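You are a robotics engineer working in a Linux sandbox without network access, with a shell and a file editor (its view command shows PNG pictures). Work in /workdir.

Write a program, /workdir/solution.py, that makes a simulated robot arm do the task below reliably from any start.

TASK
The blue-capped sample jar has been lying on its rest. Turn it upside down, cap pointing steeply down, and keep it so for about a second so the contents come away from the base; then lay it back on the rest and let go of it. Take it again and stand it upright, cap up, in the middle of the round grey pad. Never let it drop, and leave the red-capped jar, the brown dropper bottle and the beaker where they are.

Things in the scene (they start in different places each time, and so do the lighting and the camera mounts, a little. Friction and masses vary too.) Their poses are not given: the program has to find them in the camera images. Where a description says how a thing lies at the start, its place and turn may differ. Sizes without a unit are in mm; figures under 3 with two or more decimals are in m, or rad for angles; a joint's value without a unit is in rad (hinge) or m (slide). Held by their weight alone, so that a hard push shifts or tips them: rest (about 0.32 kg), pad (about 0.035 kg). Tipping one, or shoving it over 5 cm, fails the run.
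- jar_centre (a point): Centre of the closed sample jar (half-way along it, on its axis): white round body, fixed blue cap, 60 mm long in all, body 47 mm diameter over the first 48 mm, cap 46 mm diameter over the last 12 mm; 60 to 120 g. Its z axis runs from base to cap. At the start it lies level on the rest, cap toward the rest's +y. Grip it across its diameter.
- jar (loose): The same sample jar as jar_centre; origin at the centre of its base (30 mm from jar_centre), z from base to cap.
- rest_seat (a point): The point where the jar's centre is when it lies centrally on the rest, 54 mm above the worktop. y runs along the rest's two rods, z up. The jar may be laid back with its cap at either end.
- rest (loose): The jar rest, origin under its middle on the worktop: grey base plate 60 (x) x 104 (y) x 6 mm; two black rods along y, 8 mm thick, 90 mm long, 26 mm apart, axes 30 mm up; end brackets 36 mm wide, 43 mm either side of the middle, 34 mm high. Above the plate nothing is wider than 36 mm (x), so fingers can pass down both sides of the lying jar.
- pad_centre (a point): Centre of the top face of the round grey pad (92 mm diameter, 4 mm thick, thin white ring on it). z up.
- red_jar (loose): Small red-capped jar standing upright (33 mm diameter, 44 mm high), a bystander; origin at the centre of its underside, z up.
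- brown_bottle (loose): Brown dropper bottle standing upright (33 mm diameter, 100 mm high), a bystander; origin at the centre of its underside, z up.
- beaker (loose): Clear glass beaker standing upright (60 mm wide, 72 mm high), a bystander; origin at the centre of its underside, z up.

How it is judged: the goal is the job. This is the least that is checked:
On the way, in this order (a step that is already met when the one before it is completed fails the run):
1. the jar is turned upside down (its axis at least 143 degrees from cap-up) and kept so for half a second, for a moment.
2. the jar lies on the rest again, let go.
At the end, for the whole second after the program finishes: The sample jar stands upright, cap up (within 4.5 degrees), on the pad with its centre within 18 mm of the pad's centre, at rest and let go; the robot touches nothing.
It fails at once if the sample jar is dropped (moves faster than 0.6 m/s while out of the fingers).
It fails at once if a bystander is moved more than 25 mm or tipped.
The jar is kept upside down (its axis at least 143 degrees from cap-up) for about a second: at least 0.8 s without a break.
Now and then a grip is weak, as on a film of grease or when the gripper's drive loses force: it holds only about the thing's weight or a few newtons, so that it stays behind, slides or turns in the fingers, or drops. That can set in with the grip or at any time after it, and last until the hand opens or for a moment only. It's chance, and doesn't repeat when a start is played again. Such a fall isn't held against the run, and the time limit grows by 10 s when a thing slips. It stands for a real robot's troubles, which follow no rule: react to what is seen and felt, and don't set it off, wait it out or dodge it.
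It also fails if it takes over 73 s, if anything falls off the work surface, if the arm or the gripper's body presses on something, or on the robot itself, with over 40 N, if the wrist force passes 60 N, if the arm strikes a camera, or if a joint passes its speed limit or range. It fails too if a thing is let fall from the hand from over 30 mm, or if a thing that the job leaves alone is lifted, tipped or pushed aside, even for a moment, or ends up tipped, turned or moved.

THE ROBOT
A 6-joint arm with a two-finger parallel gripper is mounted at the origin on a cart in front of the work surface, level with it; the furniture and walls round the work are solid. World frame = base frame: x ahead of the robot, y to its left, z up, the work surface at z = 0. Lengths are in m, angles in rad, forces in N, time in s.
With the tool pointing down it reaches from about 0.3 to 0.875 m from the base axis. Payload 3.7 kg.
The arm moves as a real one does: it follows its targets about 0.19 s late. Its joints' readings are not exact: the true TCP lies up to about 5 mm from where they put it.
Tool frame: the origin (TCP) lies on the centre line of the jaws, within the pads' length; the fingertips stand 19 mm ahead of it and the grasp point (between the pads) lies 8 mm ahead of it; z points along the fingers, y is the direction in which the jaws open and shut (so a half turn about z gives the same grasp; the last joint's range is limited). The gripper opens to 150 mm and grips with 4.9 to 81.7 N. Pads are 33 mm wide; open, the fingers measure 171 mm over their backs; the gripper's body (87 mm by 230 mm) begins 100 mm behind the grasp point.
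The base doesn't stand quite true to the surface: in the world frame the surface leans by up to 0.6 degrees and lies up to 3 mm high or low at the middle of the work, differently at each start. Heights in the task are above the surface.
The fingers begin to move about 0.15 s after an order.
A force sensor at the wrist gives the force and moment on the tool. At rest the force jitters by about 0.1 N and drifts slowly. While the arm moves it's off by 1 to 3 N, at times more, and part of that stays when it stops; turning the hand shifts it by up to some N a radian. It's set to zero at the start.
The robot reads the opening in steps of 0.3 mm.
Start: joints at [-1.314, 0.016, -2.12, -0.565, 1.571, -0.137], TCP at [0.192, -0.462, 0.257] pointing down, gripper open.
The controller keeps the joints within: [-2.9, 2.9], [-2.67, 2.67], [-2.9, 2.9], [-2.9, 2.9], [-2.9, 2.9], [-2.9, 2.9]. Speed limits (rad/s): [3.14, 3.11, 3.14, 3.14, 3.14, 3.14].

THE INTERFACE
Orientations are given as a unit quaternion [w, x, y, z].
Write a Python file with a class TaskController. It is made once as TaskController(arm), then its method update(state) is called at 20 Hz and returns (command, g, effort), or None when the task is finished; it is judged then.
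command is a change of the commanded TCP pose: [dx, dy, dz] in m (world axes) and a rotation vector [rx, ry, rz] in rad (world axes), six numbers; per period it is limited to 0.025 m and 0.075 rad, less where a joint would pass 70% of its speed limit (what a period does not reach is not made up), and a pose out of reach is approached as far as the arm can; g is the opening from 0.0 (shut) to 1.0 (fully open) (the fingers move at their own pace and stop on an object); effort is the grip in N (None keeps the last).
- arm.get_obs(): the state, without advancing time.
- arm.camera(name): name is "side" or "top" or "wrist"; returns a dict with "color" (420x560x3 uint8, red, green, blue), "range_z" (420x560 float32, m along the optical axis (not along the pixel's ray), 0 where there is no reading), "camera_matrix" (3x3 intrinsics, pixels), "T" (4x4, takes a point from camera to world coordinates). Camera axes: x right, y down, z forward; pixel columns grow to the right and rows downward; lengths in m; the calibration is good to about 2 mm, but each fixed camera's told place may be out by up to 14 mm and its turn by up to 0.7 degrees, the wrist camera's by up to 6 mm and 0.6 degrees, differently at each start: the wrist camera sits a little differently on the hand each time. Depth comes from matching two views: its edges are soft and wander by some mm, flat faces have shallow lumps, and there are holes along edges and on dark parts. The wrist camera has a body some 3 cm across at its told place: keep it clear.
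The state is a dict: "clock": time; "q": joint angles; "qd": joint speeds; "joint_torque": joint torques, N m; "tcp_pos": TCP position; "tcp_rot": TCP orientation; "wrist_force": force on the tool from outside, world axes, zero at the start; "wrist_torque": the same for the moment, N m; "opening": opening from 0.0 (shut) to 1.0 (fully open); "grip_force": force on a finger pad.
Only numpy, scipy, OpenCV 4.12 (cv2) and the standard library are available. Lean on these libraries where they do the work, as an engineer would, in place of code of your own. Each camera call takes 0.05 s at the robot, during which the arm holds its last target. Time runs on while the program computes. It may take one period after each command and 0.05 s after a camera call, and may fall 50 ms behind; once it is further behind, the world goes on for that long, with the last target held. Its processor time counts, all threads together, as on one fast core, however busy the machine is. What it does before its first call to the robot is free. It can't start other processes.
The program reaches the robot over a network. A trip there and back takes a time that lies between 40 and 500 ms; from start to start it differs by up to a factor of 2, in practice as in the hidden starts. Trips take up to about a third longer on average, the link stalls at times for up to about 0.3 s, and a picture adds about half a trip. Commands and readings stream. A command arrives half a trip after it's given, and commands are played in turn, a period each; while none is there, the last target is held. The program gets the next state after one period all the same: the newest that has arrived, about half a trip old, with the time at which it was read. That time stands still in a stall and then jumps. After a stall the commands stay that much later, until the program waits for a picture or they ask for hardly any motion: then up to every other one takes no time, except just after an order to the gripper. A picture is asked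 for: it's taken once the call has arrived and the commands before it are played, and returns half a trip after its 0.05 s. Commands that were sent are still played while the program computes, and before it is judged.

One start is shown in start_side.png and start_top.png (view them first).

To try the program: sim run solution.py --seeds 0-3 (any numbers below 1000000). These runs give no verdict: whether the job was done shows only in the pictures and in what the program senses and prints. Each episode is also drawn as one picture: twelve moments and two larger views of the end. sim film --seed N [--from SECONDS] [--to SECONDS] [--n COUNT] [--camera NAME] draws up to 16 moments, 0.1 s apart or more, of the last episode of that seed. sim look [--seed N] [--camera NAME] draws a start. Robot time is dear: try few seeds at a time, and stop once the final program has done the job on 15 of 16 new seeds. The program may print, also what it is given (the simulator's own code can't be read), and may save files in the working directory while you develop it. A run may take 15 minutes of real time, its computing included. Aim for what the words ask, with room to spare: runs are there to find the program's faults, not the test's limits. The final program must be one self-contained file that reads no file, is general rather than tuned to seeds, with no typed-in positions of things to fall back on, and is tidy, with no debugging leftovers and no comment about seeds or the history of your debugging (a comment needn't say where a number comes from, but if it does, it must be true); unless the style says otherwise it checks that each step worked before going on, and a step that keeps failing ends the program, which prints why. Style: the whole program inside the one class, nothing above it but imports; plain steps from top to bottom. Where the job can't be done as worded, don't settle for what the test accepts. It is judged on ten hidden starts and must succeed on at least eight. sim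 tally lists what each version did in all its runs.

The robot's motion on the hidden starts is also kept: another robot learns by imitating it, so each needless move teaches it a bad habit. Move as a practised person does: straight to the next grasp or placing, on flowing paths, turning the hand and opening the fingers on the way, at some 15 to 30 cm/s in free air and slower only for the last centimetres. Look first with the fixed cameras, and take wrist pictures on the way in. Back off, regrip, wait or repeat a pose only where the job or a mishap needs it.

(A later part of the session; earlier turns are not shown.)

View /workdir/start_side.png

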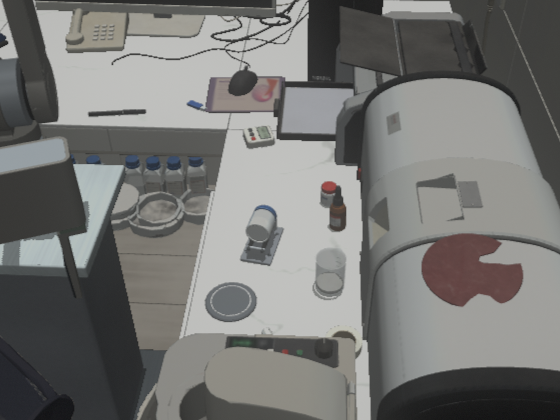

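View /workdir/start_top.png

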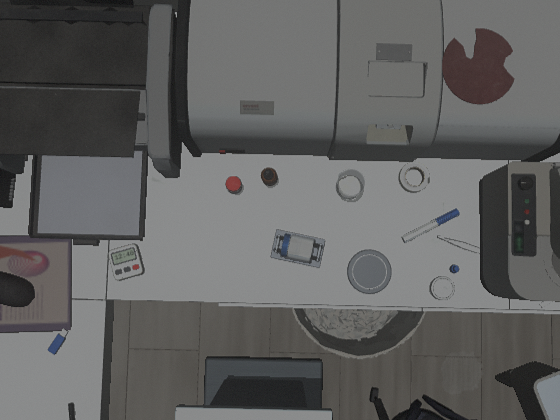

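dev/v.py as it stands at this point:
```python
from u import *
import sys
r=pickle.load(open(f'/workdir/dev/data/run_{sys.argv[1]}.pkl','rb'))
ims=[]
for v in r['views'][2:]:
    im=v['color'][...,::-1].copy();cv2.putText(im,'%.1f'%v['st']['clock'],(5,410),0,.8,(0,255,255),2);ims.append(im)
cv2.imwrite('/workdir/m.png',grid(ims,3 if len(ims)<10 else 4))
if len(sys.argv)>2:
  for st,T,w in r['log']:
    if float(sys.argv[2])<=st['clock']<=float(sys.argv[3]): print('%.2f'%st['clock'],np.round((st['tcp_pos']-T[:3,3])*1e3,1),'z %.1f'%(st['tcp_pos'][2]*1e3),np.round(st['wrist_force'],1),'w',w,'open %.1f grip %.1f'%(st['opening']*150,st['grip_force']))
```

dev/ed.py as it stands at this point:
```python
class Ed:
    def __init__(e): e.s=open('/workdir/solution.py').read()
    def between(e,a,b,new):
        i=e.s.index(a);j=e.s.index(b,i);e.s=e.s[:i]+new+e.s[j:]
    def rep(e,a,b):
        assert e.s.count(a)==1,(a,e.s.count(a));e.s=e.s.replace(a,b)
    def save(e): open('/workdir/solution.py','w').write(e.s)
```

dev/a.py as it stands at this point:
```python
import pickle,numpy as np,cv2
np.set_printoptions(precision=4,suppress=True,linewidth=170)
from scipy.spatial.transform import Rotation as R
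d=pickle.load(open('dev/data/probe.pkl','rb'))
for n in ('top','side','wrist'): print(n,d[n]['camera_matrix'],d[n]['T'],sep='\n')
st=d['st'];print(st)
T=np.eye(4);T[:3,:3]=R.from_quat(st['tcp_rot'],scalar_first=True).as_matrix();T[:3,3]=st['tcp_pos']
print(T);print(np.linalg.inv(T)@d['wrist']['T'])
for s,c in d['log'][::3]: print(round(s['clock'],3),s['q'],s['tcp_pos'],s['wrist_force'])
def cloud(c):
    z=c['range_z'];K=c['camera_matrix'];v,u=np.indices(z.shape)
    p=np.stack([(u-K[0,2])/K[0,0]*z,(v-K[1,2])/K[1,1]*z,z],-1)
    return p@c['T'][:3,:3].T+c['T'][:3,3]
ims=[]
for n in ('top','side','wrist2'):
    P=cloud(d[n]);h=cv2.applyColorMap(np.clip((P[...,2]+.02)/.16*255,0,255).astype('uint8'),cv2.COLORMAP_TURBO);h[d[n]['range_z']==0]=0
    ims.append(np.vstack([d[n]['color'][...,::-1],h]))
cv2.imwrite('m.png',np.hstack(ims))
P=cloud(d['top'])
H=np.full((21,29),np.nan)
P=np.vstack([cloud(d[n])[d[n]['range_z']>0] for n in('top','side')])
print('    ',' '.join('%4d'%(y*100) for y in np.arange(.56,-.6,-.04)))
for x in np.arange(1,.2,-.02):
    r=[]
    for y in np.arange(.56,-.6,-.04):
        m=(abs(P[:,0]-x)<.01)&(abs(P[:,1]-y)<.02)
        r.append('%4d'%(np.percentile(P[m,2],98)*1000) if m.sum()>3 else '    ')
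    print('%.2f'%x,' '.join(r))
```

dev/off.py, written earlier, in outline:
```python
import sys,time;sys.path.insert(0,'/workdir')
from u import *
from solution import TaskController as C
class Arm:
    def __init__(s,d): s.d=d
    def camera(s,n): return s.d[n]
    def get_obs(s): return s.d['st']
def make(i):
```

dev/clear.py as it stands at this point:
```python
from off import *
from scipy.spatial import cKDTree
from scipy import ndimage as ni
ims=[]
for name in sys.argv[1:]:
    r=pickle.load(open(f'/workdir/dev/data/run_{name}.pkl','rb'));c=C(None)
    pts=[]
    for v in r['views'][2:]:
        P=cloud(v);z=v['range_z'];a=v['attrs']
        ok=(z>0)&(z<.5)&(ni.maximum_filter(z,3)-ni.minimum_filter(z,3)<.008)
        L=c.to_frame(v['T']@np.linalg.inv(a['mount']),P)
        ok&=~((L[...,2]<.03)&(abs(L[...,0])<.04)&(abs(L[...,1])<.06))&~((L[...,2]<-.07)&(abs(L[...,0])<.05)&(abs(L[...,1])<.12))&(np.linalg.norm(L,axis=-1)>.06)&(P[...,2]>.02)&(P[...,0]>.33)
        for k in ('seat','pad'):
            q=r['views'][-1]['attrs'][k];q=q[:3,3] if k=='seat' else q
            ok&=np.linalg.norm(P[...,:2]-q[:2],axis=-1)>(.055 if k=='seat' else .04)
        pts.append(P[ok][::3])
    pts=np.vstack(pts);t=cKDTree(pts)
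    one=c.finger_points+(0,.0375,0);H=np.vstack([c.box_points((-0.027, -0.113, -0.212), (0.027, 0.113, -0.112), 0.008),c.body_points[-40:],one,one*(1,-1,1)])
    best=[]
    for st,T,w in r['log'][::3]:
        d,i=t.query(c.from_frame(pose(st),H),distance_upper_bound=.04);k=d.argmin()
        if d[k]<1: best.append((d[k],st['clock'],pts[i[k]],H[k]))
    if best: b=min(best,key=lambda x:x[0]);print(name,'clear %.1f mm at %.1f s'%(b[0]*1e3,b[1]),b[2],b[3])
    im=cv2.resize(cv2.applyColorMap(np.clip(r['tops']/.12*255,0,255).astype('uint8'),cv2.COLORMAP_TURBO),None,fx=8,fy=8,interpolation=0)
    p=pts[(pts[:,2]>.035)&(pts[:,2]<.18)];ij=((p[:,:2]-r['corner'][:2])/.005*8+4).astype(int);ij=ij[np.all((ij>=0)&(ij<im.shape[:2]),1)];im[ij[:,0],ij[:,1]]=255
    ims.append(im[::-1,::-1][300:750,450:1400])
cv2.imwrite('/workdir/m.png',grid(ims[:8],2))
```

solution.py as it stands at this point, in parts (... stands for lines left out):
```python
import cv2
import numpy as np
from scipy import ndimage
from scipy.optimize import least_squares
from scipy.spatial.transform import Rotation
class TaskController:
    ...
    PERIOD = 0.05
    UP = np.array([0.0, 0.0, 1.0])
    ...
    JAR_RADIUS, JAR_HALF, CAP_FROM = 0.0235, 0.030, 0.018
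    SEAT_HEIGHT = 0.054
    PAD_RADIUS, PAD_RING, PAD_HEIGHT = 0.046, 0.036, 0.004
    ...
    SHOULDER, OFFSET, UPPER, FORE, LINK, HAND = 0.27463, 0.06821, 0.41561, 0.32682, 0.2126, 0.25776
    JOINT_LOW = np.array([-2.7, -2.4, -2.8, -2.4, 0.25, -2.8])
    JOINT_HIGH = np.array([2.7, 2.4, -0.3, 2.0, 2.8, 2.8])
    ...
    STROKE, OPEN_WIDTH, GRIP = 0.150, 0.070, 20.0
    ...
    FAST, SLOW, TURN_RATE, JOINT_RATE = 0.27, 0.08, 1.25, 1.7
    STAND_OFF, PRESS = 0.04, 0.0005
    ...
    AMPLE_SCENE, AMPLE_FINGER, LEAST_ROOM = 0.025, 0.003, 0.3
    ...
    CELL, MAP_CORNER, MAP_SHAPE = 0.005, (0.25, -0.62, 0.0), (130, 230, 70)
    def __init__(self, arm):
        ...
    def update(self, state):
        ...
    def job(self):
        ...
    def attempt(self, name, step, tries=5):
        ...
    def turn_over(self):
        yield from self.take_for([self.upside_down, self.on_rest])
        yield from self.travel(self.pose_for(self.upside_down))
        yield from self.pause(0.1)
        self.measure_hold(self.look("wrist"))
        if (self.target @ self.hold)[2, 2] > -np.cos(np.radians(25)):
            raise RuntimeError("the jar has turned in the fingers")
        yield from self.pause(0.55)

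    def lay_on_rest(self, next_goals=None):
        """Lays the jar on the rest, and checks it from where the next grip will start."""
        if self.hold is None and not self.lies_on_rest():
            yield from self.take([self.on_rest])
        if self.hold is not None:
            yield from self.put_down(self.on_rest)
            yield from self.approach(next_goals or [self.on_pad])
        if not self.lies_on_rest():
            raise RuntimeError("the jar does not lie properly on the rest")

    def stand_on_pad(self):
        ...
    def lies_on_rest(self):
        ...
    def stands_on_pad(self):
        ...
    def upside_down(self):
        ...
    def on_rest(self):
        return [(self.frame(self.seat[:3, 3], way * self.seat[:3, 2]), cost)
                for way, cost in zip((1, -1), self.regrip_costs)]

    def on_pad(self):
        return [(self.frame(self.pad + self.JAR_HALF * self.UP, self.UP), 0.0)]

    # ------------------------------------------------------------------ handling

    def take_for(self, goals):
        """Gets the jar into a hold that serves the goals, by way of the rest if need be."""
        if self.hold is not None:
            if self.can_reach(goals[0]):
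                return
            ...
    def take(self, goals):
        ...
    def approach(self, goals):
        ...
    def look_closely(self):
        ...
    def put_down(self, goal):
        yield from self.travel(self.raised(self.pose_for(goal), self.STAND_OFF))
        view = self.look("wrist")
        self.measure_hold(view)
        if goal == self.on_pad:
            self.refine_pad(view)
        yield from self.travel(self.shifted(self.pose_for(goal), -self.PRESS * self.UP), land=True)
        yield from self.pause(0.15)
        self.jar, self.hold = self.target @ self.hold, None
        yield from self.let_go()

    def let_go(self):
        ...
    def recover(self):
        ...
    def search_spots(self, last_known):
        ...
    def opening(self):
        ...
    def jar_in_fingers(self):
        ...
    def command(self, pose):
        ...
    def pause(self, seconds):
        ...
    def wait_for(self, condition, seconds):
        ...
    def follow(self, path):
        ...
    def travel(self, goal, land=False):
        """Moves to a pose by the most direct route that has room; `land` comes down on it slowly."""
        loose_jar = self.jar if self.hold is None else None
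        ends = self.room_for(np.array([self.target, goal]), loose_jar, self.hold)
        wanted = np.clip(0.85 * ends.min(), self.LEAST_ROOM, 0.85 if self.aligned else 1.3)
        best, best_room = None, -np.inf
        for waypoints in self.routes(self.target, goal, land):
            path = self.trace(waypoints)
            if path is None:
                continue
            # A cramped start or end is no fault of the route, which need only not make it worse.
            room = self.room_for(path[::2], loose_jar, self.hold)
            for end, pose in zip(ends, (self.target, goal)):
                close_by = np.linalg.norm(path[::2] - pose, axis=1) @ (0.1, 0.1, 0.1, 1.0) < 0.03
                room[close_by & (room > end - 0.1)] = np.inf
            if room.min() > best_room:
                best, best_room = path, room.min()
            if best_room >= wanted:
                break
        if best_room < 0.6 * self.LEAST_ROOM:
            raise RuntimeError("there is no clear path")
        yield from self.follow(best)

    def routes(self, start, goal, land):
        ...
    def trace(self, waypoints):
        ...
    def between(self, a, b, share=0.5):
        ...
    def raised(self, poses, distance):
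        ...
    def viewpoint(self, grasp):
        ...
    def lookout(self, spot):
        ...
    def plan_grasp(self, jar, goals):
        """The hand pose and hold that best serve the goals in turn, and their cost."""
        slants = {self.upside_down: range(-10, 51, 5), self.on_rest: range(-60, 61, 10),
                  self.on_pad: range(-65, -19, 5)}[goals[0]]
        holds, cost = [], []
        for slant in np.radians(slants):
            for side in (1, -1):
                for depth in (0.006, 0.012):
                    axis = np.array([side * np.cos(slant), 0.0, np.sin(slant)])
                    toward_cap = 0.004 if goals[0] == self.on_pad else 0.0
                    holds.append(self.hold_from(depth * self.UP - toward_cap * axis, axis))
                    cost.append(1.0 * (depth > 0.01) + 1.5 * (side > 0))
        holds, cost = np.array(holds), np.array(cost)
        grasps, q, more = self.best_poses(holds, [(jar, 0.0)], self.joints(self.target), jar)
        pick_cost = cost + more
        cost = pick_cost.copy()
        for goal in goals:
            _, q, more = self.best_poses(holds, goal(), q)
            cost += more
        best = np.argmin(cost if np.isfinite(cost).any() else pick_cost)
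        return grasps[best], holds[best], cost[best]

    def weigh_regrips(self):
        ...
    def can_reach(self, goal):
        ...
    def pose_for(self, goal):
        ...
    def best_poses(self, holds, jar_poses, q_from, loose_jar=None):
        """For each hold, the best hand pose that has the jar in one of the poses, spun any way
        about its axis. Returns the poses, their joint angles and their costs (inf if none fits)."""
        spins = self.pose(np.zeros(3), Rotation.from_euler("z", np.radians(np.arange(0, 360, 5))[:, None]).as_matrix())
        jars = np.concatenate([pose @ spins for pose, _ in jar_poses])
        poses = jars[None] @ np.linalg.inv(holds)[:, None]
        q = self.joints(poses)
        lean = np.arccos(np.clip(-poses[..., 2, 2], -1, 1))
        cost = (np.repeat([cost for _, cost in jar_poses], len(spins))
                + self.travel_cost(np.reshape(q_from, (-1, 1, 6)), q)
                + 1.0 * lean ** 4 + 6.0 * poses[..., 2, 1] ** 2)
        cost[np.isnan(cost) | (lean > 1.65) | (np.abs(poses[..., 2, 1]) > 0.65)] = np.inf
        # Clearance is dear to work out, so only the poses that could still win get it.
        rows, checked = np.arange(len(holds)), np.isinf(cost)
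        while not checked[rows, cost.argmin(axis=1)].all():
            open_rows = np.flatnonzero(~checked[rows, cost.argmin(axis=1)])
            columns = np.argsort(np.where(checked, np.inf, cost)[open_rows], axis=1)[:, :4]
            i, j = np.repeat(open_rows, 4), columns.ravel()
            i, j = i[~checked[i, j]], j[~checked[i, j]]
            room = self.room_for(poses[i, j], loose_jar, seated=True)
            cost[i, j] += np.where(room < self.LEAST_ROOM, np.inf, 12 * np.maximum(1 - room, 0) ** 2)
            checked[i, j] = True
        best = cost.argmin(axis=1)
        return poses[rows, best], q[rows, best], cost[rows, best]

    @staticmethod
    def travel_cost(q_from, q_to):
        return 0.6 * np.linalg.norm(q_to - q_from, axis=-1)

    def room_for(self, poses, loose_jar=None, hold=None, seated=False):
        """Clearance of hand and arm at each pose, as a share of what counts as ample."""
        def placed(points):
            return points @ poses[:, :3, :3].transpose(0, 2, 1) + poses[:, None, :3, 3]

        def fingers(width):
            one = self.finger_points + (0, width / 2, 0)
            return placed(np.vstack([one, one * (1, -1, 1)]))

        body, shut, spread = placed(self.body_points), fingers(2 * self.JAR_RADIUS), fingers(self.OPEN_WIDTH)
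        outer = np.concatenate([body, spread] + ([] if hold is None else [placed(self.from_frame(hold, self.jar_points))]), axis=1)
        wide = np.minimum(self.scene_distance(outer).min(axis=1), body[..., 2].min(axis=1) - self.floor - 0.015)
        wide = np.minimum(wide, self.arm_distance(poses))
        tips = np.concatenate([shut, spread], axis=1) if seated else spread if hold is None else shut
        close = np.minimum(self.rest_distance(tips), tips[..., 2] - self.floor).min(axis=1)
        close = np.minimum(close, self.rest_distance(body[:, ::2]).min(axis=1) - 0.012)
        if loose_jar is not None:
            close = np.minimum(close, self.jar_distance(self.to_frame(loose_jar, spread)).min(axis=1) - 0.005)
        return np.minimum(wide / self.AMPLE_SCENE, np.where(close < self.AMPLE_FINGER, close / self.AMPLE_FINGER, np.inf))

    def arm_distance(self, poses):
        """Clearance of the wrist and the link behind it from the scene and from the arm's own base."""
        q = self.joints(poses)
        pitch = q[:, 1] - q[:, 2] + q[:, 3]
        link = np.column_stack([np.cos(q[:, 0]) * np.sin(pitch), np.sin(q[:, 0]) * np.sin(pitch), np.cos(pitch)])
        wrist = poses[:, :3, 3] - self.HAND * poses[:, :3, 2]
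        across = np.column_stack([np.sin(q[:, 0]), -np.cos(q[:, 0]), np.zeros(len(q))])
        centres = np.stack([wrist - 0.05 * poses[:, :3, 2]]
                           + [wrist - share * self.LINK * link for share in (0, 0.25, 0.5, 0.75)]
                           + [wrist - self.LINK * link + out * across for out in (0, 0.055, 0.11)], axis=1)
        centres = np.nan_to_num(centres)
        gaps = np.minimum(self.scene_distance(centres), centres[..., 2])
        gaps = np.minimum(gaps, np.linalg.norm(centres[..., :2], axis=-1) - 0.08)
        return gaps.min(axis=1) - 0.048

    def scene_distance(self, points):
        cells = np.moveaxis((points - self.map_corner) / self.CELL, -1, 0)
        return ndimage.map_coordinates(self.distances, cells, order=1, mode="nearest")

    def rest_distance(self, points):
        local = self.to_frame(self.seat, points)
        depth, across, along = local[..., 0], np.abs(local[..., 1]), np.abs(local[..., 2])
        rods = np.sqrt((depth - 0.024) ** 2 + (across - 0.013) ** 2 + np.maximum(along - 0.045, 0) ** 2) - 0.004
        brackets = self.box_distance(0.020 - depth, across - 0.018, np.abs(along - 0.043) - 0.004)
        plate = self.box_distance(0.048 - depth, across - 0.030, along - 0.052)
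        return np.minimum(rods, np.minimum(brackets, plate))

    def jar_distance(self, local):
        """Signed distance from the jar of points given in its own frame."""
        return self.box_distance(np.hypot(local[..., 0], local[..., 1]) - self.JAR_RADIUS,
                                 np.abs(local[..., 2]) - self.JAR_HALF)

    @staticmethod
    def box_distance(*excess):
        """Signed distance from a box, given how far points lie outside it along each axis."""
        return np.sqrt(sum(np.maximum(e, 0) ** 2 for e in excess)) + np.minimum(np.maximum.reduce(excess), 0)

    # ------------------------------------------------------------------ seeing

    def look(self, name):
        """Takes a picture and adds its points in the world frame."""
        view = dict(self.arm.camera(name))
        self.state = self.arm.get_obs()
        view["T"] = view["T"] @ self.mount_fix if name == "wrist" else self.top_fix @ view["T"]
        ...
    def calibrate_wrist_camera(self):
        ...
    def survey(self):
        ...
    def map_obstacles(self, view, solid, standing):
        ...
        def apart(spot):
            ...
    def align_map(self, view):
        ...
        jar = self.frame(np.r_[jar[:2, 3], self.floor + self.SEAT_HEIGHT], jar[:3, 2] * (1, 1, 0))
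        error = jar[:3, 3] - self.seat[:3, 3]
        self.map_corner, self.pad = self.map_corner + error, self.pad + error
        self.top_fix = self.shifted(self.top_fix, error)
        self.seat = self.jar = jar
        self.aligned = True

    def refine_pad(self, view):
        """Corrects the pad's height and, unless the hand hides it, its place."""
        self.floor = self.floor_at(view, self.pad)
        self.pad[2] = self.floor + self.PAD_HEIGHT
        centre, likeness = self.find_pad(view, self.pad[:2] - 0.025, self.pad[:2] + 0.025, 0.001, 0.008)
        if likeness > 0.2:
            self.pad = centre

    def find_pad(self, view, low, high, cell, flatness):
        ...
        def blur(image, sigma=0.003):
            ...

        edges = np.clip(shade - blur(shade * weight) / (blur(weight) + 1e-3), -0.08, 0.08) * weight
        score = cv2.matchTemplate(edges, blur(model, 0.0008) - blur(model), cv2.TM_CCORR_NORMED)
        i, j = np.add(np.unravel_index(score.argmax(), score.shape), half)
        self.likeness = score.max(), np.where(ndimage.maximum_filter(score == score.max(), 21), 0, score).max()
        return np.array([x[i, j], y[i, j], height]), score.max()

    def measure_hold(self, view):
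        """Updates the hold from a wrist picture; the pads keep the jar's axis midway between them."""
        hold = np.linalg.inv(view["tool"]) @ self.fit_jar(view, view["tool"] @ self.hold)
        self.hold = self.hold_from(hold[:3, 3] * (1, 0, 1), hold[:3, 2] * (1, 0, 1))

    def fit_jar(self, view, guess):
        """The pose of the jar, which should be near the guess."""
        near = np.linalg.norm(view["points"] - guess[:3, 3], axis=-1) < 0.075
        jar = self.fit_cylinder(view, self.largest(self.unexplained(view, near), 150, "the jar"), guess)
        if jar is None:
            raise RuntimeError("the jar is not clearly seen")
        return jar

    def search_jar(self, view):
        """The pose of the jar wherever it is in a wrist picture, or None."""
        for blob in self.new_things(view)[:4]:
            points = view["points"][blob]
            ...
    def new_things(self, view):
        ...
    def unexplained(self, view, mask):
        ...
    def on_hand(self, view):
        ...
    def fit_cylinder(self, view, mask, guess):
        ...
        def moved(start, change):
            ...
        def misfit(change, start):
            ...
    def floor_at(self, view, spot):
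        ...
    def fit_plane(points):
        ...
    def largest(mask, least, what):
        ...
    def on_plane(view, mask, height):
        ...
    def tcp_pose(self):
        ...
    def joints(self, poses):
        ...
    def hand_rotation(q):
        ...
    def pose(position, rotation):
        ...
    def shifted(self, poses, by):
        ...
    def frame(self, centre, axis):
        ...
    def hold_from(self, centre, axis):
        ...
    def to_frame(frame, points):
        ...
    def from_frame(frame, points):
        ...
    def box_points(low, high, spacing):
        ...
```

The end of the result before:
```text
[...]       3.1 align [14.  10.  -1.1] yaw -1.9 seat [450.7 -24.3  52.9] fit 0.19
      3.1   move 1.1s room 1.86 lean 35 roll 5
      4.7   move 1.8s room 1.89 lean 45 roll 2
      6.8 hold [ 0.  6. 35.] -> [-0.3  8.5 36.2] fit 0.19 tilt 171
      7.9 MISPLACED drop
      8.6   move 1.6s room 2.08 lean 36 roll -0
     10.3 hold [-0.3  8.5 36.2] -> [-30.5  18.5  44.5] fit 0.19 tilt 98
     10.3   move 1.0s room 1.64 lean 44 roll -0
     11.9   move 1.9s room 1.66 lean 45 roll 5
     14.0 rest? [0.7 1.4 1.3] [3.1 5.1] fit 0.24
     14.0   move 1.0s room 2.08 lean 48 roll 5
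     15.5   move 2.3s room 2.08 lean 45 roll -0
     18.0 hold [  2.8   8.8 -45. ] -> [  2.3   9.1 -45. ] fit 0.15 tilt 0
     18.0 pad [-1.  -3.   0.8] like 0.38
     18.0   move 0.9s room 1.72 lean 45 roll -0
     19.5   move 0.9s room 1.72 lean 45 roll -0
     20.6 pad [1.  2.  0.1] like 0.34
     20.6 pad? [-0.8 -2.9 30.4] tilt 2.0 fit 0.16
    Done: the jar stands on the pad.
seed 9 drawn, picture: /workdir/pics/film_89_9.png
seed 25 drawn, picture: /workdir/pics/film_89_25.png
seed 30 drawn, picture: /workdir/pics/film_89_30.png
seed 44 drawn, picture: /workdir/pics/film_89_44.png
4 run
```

```bash
cd /workdir; python3 dev/v.py 2991; cp m.png m2.png; python3 dev/v.py 98276
```

View /workdir/m2.png

View /workdir/m.png

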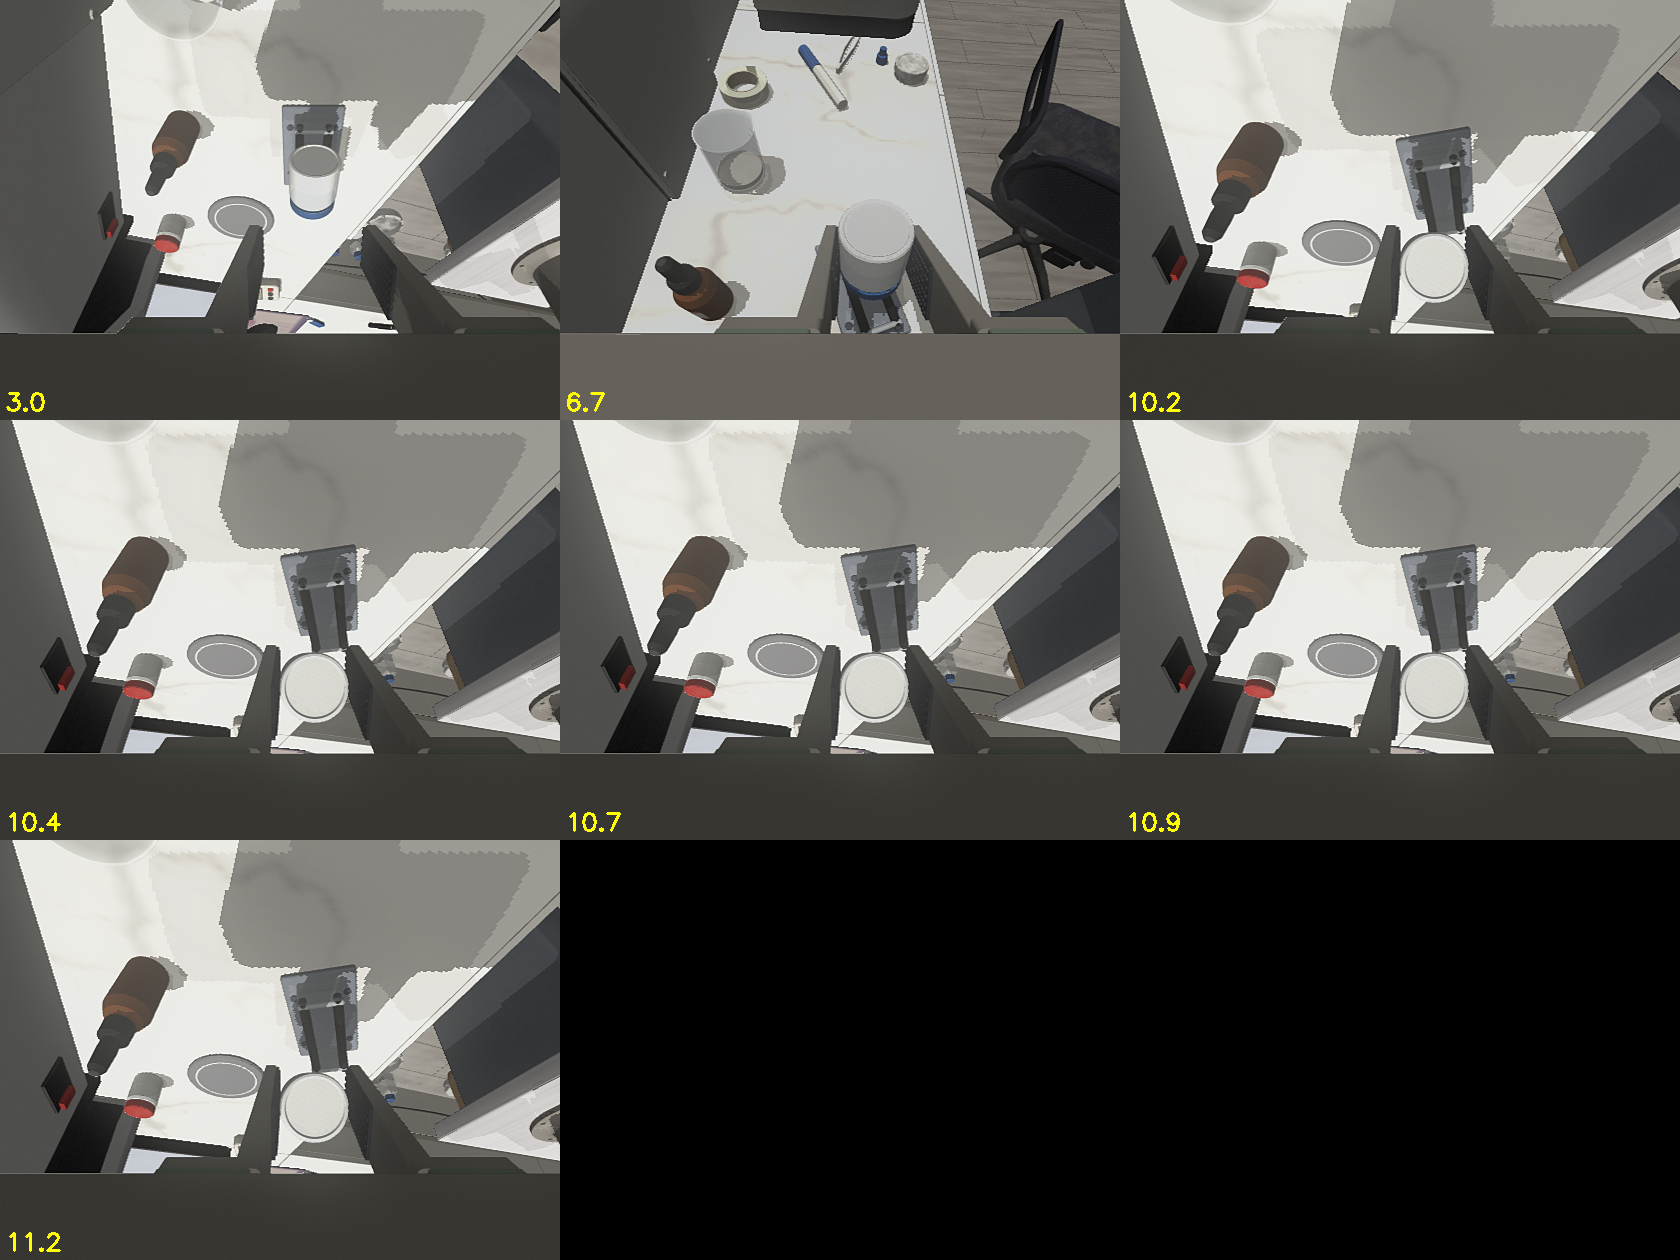

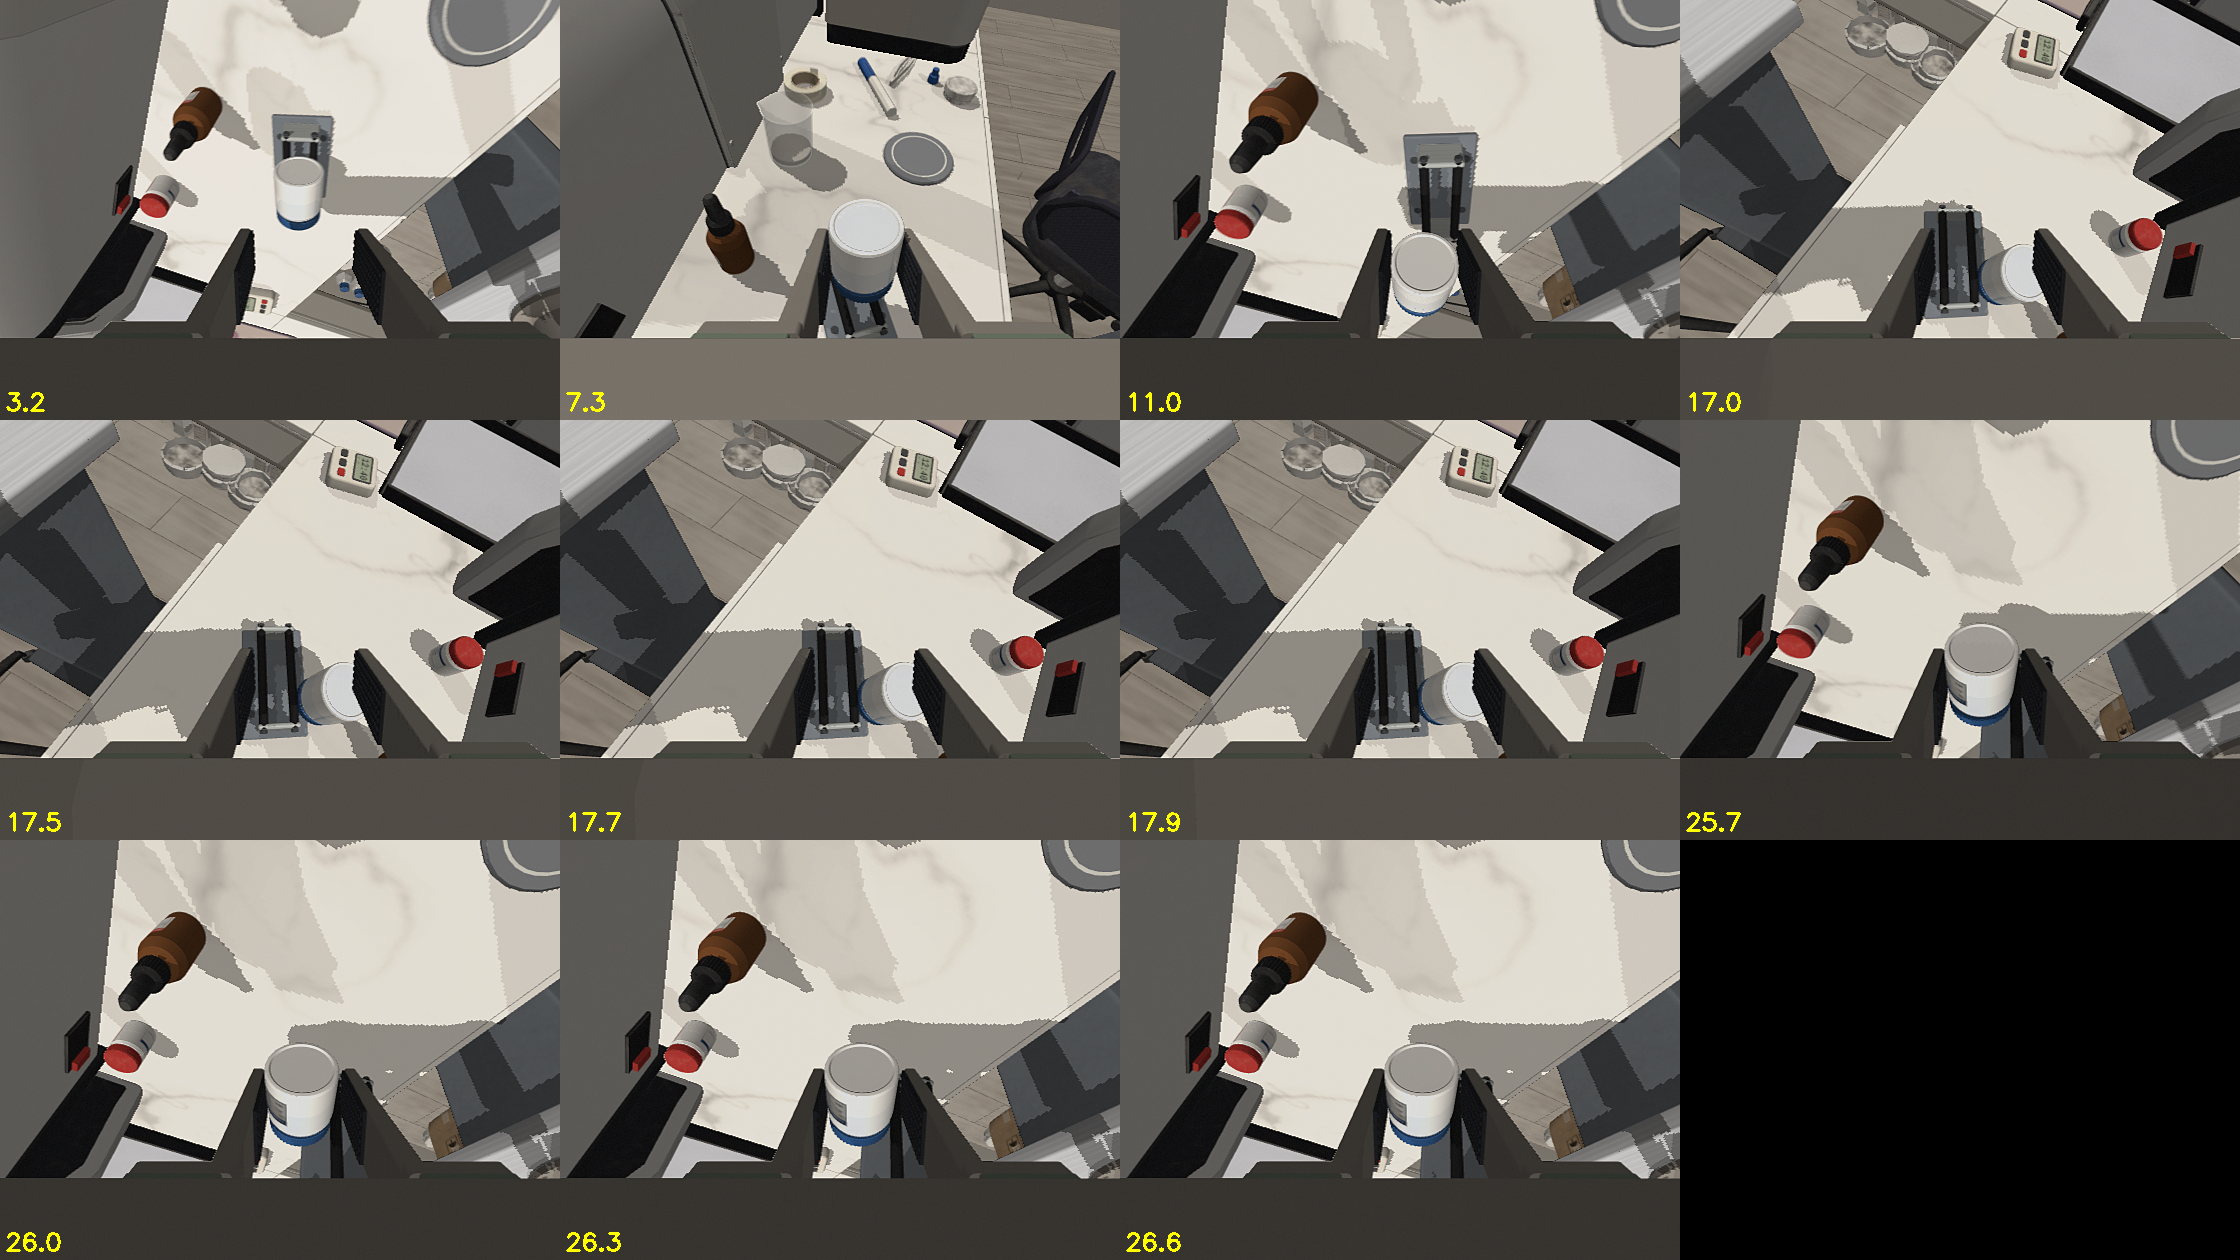

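```bash
cd /workdir; cat > dev/p8.py <<'E'
from ed import *
e=Ed()
e.between("        yield from self.pause(0.1)\n        self.measure_hold","    def lay_on_rest",'''        yield from self.pause(0.7)
        self.measure_hold(self.look("wrist"))
        if (self.target @ self.hold)[2, 2] > -np.cos(np.radians(25)):
            raise RuntimeError("the jar has turned in the fingers")

''')
e.rep('''        if self.hold is None and not self.lies_on_rest():
            yield from self.take([self.on_rest])
''','''        if self.hold is not None and not self.can_reach(self.on_rest):
            yield from self.put_down(self.on_end)
        if self.hold is None and not self.lies_on_rest():
            yield from self.take([self.on_rest])
''')
e.rep("    # ------------------------------------------------------------------ handling",'''    def on_end(self):
        """On the pad, either end up: a place to change grip when the jar has slipped badly."""
        return [(self.frame(self.pad + self.JAR_HALF * self.UP, way * self.UP), 0.0) for way in (1, -1)]

    # ------------------------------------------------------------------ handling''')
e.rep('''        if goal == self.on_pad:
            self.refine_pad(view)
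''','''        if goal == self.on_rest:
            self.check_rest(view)
        else:
            self.refine_pad(view)
''')
e.rep('''            if np.isfinite''','') if 'if np.isfinite(self.best' in e.s else None
e.rep('''            room = self.room_for(path[::2], loose_jar, self.hold)
            for end, pose in zip(ends, (self.target, goal)):
                close_by = np.linalg.norm(path[::2] - pose, axis=1) @ (0.1, 0.1, 0.1, 1.0) < 0.03
                room[close_by & (room > end - 0.1)] = np.inf
''','''            room = self.room_for(path[::2], loose_jar, self.hold)
            jar_room = np.full(len(room), np.inf)
            if self.hold is not None:
                outline = self.place(path[::2] @ self.hold, self.jar_points)
                jar_room = np.minimum(self.rest_distance(outline), outline[..., 2] - self.floor).min(axis=1) / 0.01
            for end, pose in zip(ends, (self.target, goal)):
                close_by = np.linalg.norm(path[::2] - pose, axis=1) @ (0.05, 0.05, 0.05, 1.0) < 0.03
                room[close_by & (room > end - 0.1)] = jar_room[close_by] = np.inf
            room = np.minimum(room, jar_room)
''')
e.between("    def room_for","    def arm_distance",'''    def room_for(self, poses, loose_jar=None, hold=None, gripping=False):
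        """Clearance of hand and arm at each pose, as a share of what counts as ample.

        `loose_jar` is a jar to keep clear of, `hold` one that is carried along; `gripping` is for
        a pose at which the fingers both open and shut.
        """
        body = self.place(poses, self.body_points)
        shut, spread = self.fingers(poses, 2 * self.JAR_RADIUS), self.fingers(poses, self.OPEN_WIDTH)
        carried = [] if hold is None else [self.place(poses @ hold, self.jar_points)]
        wide = np.min([self.scene_distance(np.concatenate([body, spread] + carried, axis=1)).min(axis=1),
                       body[..., 2].min(axis=1) - self.floor - 0.015,
                       self.arm_distance(poses)], axis=0)
        tips = np.concatenate([shut, spread], axis=1) if gripping else spread if hold is None else shut
        close = np.min([np.minimum(self.rest_distance(tips), tips[..., 2] - self.floor).min(axis=1),
                        self.rest_distance(body[:, ::2]).min(axis=1) - 0.012], axis=0)
        if loose_jar is not None:
            close = np.minimum(close, self.jar_distance(self.to_frame(loose_jar, spread)).min(axis=1) - 0.005)
        return np.minimum(wide / self.AMPLE_SCENE,
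                          np.where(close < self.AMPLE_FINGER, close / self.AMPLE_FINGER, np.inf))

    def fingers(self, poses, width):
        one = self.finger_points + (0, width / 2, 0)
        return self.place(poses, np.vstack([one, one * (1, -1, 1)]))

''')
e.rep("loose_jar, seated=True","loose_jar, gripping=True")
e.rep('''    @staticmethod
    def box_points''','''    @staticmethod
    def place(poses, points):
        """Points given in a moving frame, for each of its poses."""
        return points @ poses[:, :3, :3].transpose(0, 2, 1) + poses[:, None, :3, 3]

    @staticmethod
    def box_points''')
e.rep('''    def rest_distance(self, points):
        local = self.to_frame(self.seat, points)
''','''    def rest_distance(self, points, seat=None):
        local = self.to_frame(self.seat if seat is None else seat, points)
''')
e.rep("    def refine_pad",'''    def check_rest(self, view, but=None):
        """Follows the rest if a mishap has plainly shifted it. `but` is a jar to leave out."""
        points = view["points"][view["valid"] & (view["color"].max(axis=2) < 110) & ~self.on_hand(view)]
        points = points[(np.abs(points[:, 2] - self.floor - 0.028) < 0.01)
                        & (np.linalg.norm(points - self.seat[:3, 3], axis=1) < 0.09)]
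        points = points[self.scene_distance(points) > 0.01]
        if but is not None:
            points = points[self.jar_distance(self.to_frame(but, points)) > 0.006]
        if len(points) < 150:
            return
        points = points[::1 + len(points) // 400]

        def moved(change):
            turn = Rotation.from_euler("z", change[2] / 0.045).as_matrix()
            return self.pose(self.seat[:3, 3] + (change[0], change[1], 0), turn @ self.seat[:3, :3])

        def misfit(change):
            return np.r_[self.rest_distance(points, moved(change)), 0.5 * change] * 1000

        across = self.seat[:2, 1]
        fit = min((least_squares(misfit, np.r_[aside * across, 0], loss="soft_l1", x_scale=0.01, max_nfev=15, ftol=1e-2)
                   for aside in (0.0, self.to_frame(self.seat, points)[:, 1].mean())), key=lambda fit: fit.cost)
        still = (np.sqrt(1 + misfit(np.zeros(3)) ** 2) - 1).sum()
        self.rest_info = (len(points), fit.x * 1000, fit.cost / len(points), still / len(points))
        if still > fit.cost + 0.7 * len(points):
            self.seat = moved(fit.x)

    def refine_pad''')
e.between("    def measure_hold","    def fit_jar",'''    def measure_hold(self, view):
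        """Updates the hold from a wrist picture; the pads keep the jar's axis midway between them."""
        local = self.to_frame(view["tool"], view["points"])
        between = (np.abs(local[..., 1]) < 0.022) & (np.hypot(local[..., 0], local[..., 2]) < 0.075)
        mask = self.largest(self.unexplained(view, between), 150, "the jar in the fingers")
        jar = self.fit_cylinder(view, mask, view["tool"] @ self.hold, midway=view["tool"])
        if jar is None:
            raise RuntimeError("the jar in the fingers is not clearly seen")
        hold = np.linalg.inv(view["tool"]) @ jar
        self.hold = self.hold_from(hold[:3, 3] * (1, 0, 1), hold[:3, 2] * (1, 0, 1))

''')
e.rep(", midway=view[\"tool\"])",")")
e.save()
E
python3 dev/p8.py; sed -i 's/seated=True/gripping=True/' dev/off.py; cat > dev/replay.py <<'E'
from off import *
import glob,os
def load(name):
    r=pickle.load(open(f'/workdir/dev/data/run_{name}.pkl','rb'));V=r['views']
    d={'wrist':dict(V[0]),'top':dict(V[1]),'st':r['log'][0][0]};arm=Arm(d);c=C(arm);c.state=d['st'];c.target=c.tcp_pose();c.calibrate_wrist_camera();c.survey()
    for v in V[2:]:
        if v['name']!='wrist': continue
        a=v['attrs'];c.mount_fix=np.eye(4);c.hold=None
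        for k in a:
            if k!='mount_fix': setattr(c,k,a[k] if a[k].ndim else float(a[k]))
        d['wrist']=v;d['st']=v['st'];yield c,c.look('wrist'),v['st']['clock']
if __name__=='__main__':
  for f in sorted(glob.glob('/workdir/dev/data/run_*.pkl'),key=os.path.getmtime)[::-1]:
    name=f.split('_')[1][:-4]
    for c,v,t in load(name):
        if c.hold is not None:
            try: c.measure_hold(v);s='%s %.2f'%(np.round(np.r_[c.hold[[0,2],3]*1e3,np.degrees(np.arcsin(c.hold[2,2]))],1),c.fit_error)
            except RuntimeError as e: s=str(e)+' %.2f'%c.fit_error
            J=v['tool']@c.hold
            if np.linalg.norm(J[:2,3]-c.seat[:2,3])>.06 or (abs(J[2,2])>.8 and 'seen' not in s): continue
        elif name in('98276',) and t>10: s='';J=None
        else: continue
        c.rest_info=None;t0=time.process_time();c.check_rest(v,J);i=c.rest_info
        print(name,'%.1f'%t,s,'|',i and (i[0],np.round(i[1],1),round(float(i[2]),2),round(float(i[3]),2)),'%.2fs'%(time.process_time()-t0))
E
export OMP_NUM_THREADS=1 OPENBLAS_NUM_THREADS=1; python3 dev/replay.py
```

```text
98276 11.0 [-25.9  24.6  41.9] 0.17 | (371, array([-23.1,   3.3,   3.2]), 0.74, 8.68) 0.04s
98276 17.0  | (339, array([-14.2,  -4.2,   3.5]), 2.11, 7.61) 0.03s
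98276 17.5  | (351, array([-14.3,  -4.6,   2.4]), 2.15, 7.4) 0.05s
98276 17.7  | (357, array([-14.8,  -4. ,   3. ]), 2.15, 7.9) 0.04s
98276 17.9  | (360, array([-14.8,  -4.9,   3. ]), 2.07, 7.74) 0.05s
98276 25.7 the jar in the fingers is not clearly seen 1.89 | None 0.02s
98276 26.0 the jar in the fingers is not clearly seen 1.63 | None 0.02s
98276 26.3 the jar in the fingers is not clearly seen 2.09 | None 0.02s
98276 26.6 the jar in the fingers is not clearly seen 1.85 | None 0.02s
16969 19.3 [ 0.2  6.1 29.9] 0.17 | (342, array([ 1.1, -2.8, -0.9]), 0.54, 1.2) 0.03s
14352 10.3 [-30.5  18.5  44.7] 0.20 | (370, array([-1.1, -1.6, -1.9]), 0.91, 1.08) 0.05s
2991 10.2 [-19.2  27.7  70.2] 0.19 | (347, array([-16.4,   4.5,   8.3]), 0.59, 6.42) 0.03s
2991 10.4 [-18.6  27.9  70.2] 0.20 | (355, array([-20. ,  11.6,   8.2]), 0.56, 6.68) 0.03s
2991 10.7 [-18.9  27.8  70.4] 0.18 | (356, array([-20.3,  11.4,   8.6]), 0.56, 6.52) 0.03s
2991 10.9 [-18.1  28.1  69.9] 0.19 | (359, array([-20.5,  11.3,   8.9]), 0.57, 6.91) 0.03s
2991 11.2 [-18.7  27.8  70.5] 0.18 | (358, array([-20.1,  11.5,   8.6]), 0.57, 6.43) 0.02s
941 16.5 [ 0.7  6.1 49.3] 0.22 | (370, array([ 0.9,  2.7, -0.8]), 0.69, 1.43) 0.03s
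6182 16.3 [ 0.5  6.8 34.7] 0.17 | (332, array([ 0.2,  3.5, -0.5]), 0.65, 1.34) 0.02s
79566 12.9 [ 0.1  7.1 24.8] 0.16 | (332, array([ 0.3,  0.6, -1.4]), 1.02, 1.06) 0.03s
96224 12.9 [ 0.6  7.  35.4] 0.15 | (337, array([ 2.1, -4.2, -0.4]), 0.55, 1.64) 0.04s
42710 8.9 [ 0.7  9.2 30.6] 0.13 | (372, array([0.9, 2.2, 0. ]), 0.69, 1.09) 0.03s
42885 9.8 [ 0.2  9.8 36.7] 0.20 | (357, array([1.1, 2.7, 1. ]), 0.5, 1.17) 0.03s
48227 10.0 [ 1.5 10.4 31.3] 0.16 | (396, array([-1.1,  3.2, -1.2]), 0.64, 1.28) 0.02s
21935 9.8 [ 0.2  8.6 10.4] 0.18 | (294, array([ 1.3,  1. , -0.1]), 0.76, 0.9) 0.02s
57413 9.2 [ 0.6 15.  21.1] 0.14 | (388, array([ 0.4, -3.3,  1.9]), 0.97, 1.34) 0.02s
86242 10.0 [ 1.3  8.5 35.4] 0.16 | (397, array([0.3, 1.2, 0.4]), 0.63, 0.77) 0.02s
49476 10.3 [ 2.   8.1 39.5] 0.16 | (381, array([ 1. , -3.8,  0.3]), 0.86, 1.71) 0.04s
82588 10.1 [ 1.2  8.5 41.4] 0.17 | (394, array([ 0.1, -4.3, -0.6]), 0.58, 1.66) 0.04s
5136 9.6 [-0.3 12.9 11.6] 0.17 | (393, array([ 1.2, -3.1,  0.8]), 1.06, 1.57) 0.03s
83806 9.6 [-0.2 15.3 10.6] 0.18 | (359, array([ 0.3, -2.2,  2.7]), 1.15, 1.29) 0.02s
73587 9.1 [ 1.7  8.7 36.6] 0.13 | (334, array([ 1.2,  1.9, -0.2]), 0.72, 1.01) 0.02s
```

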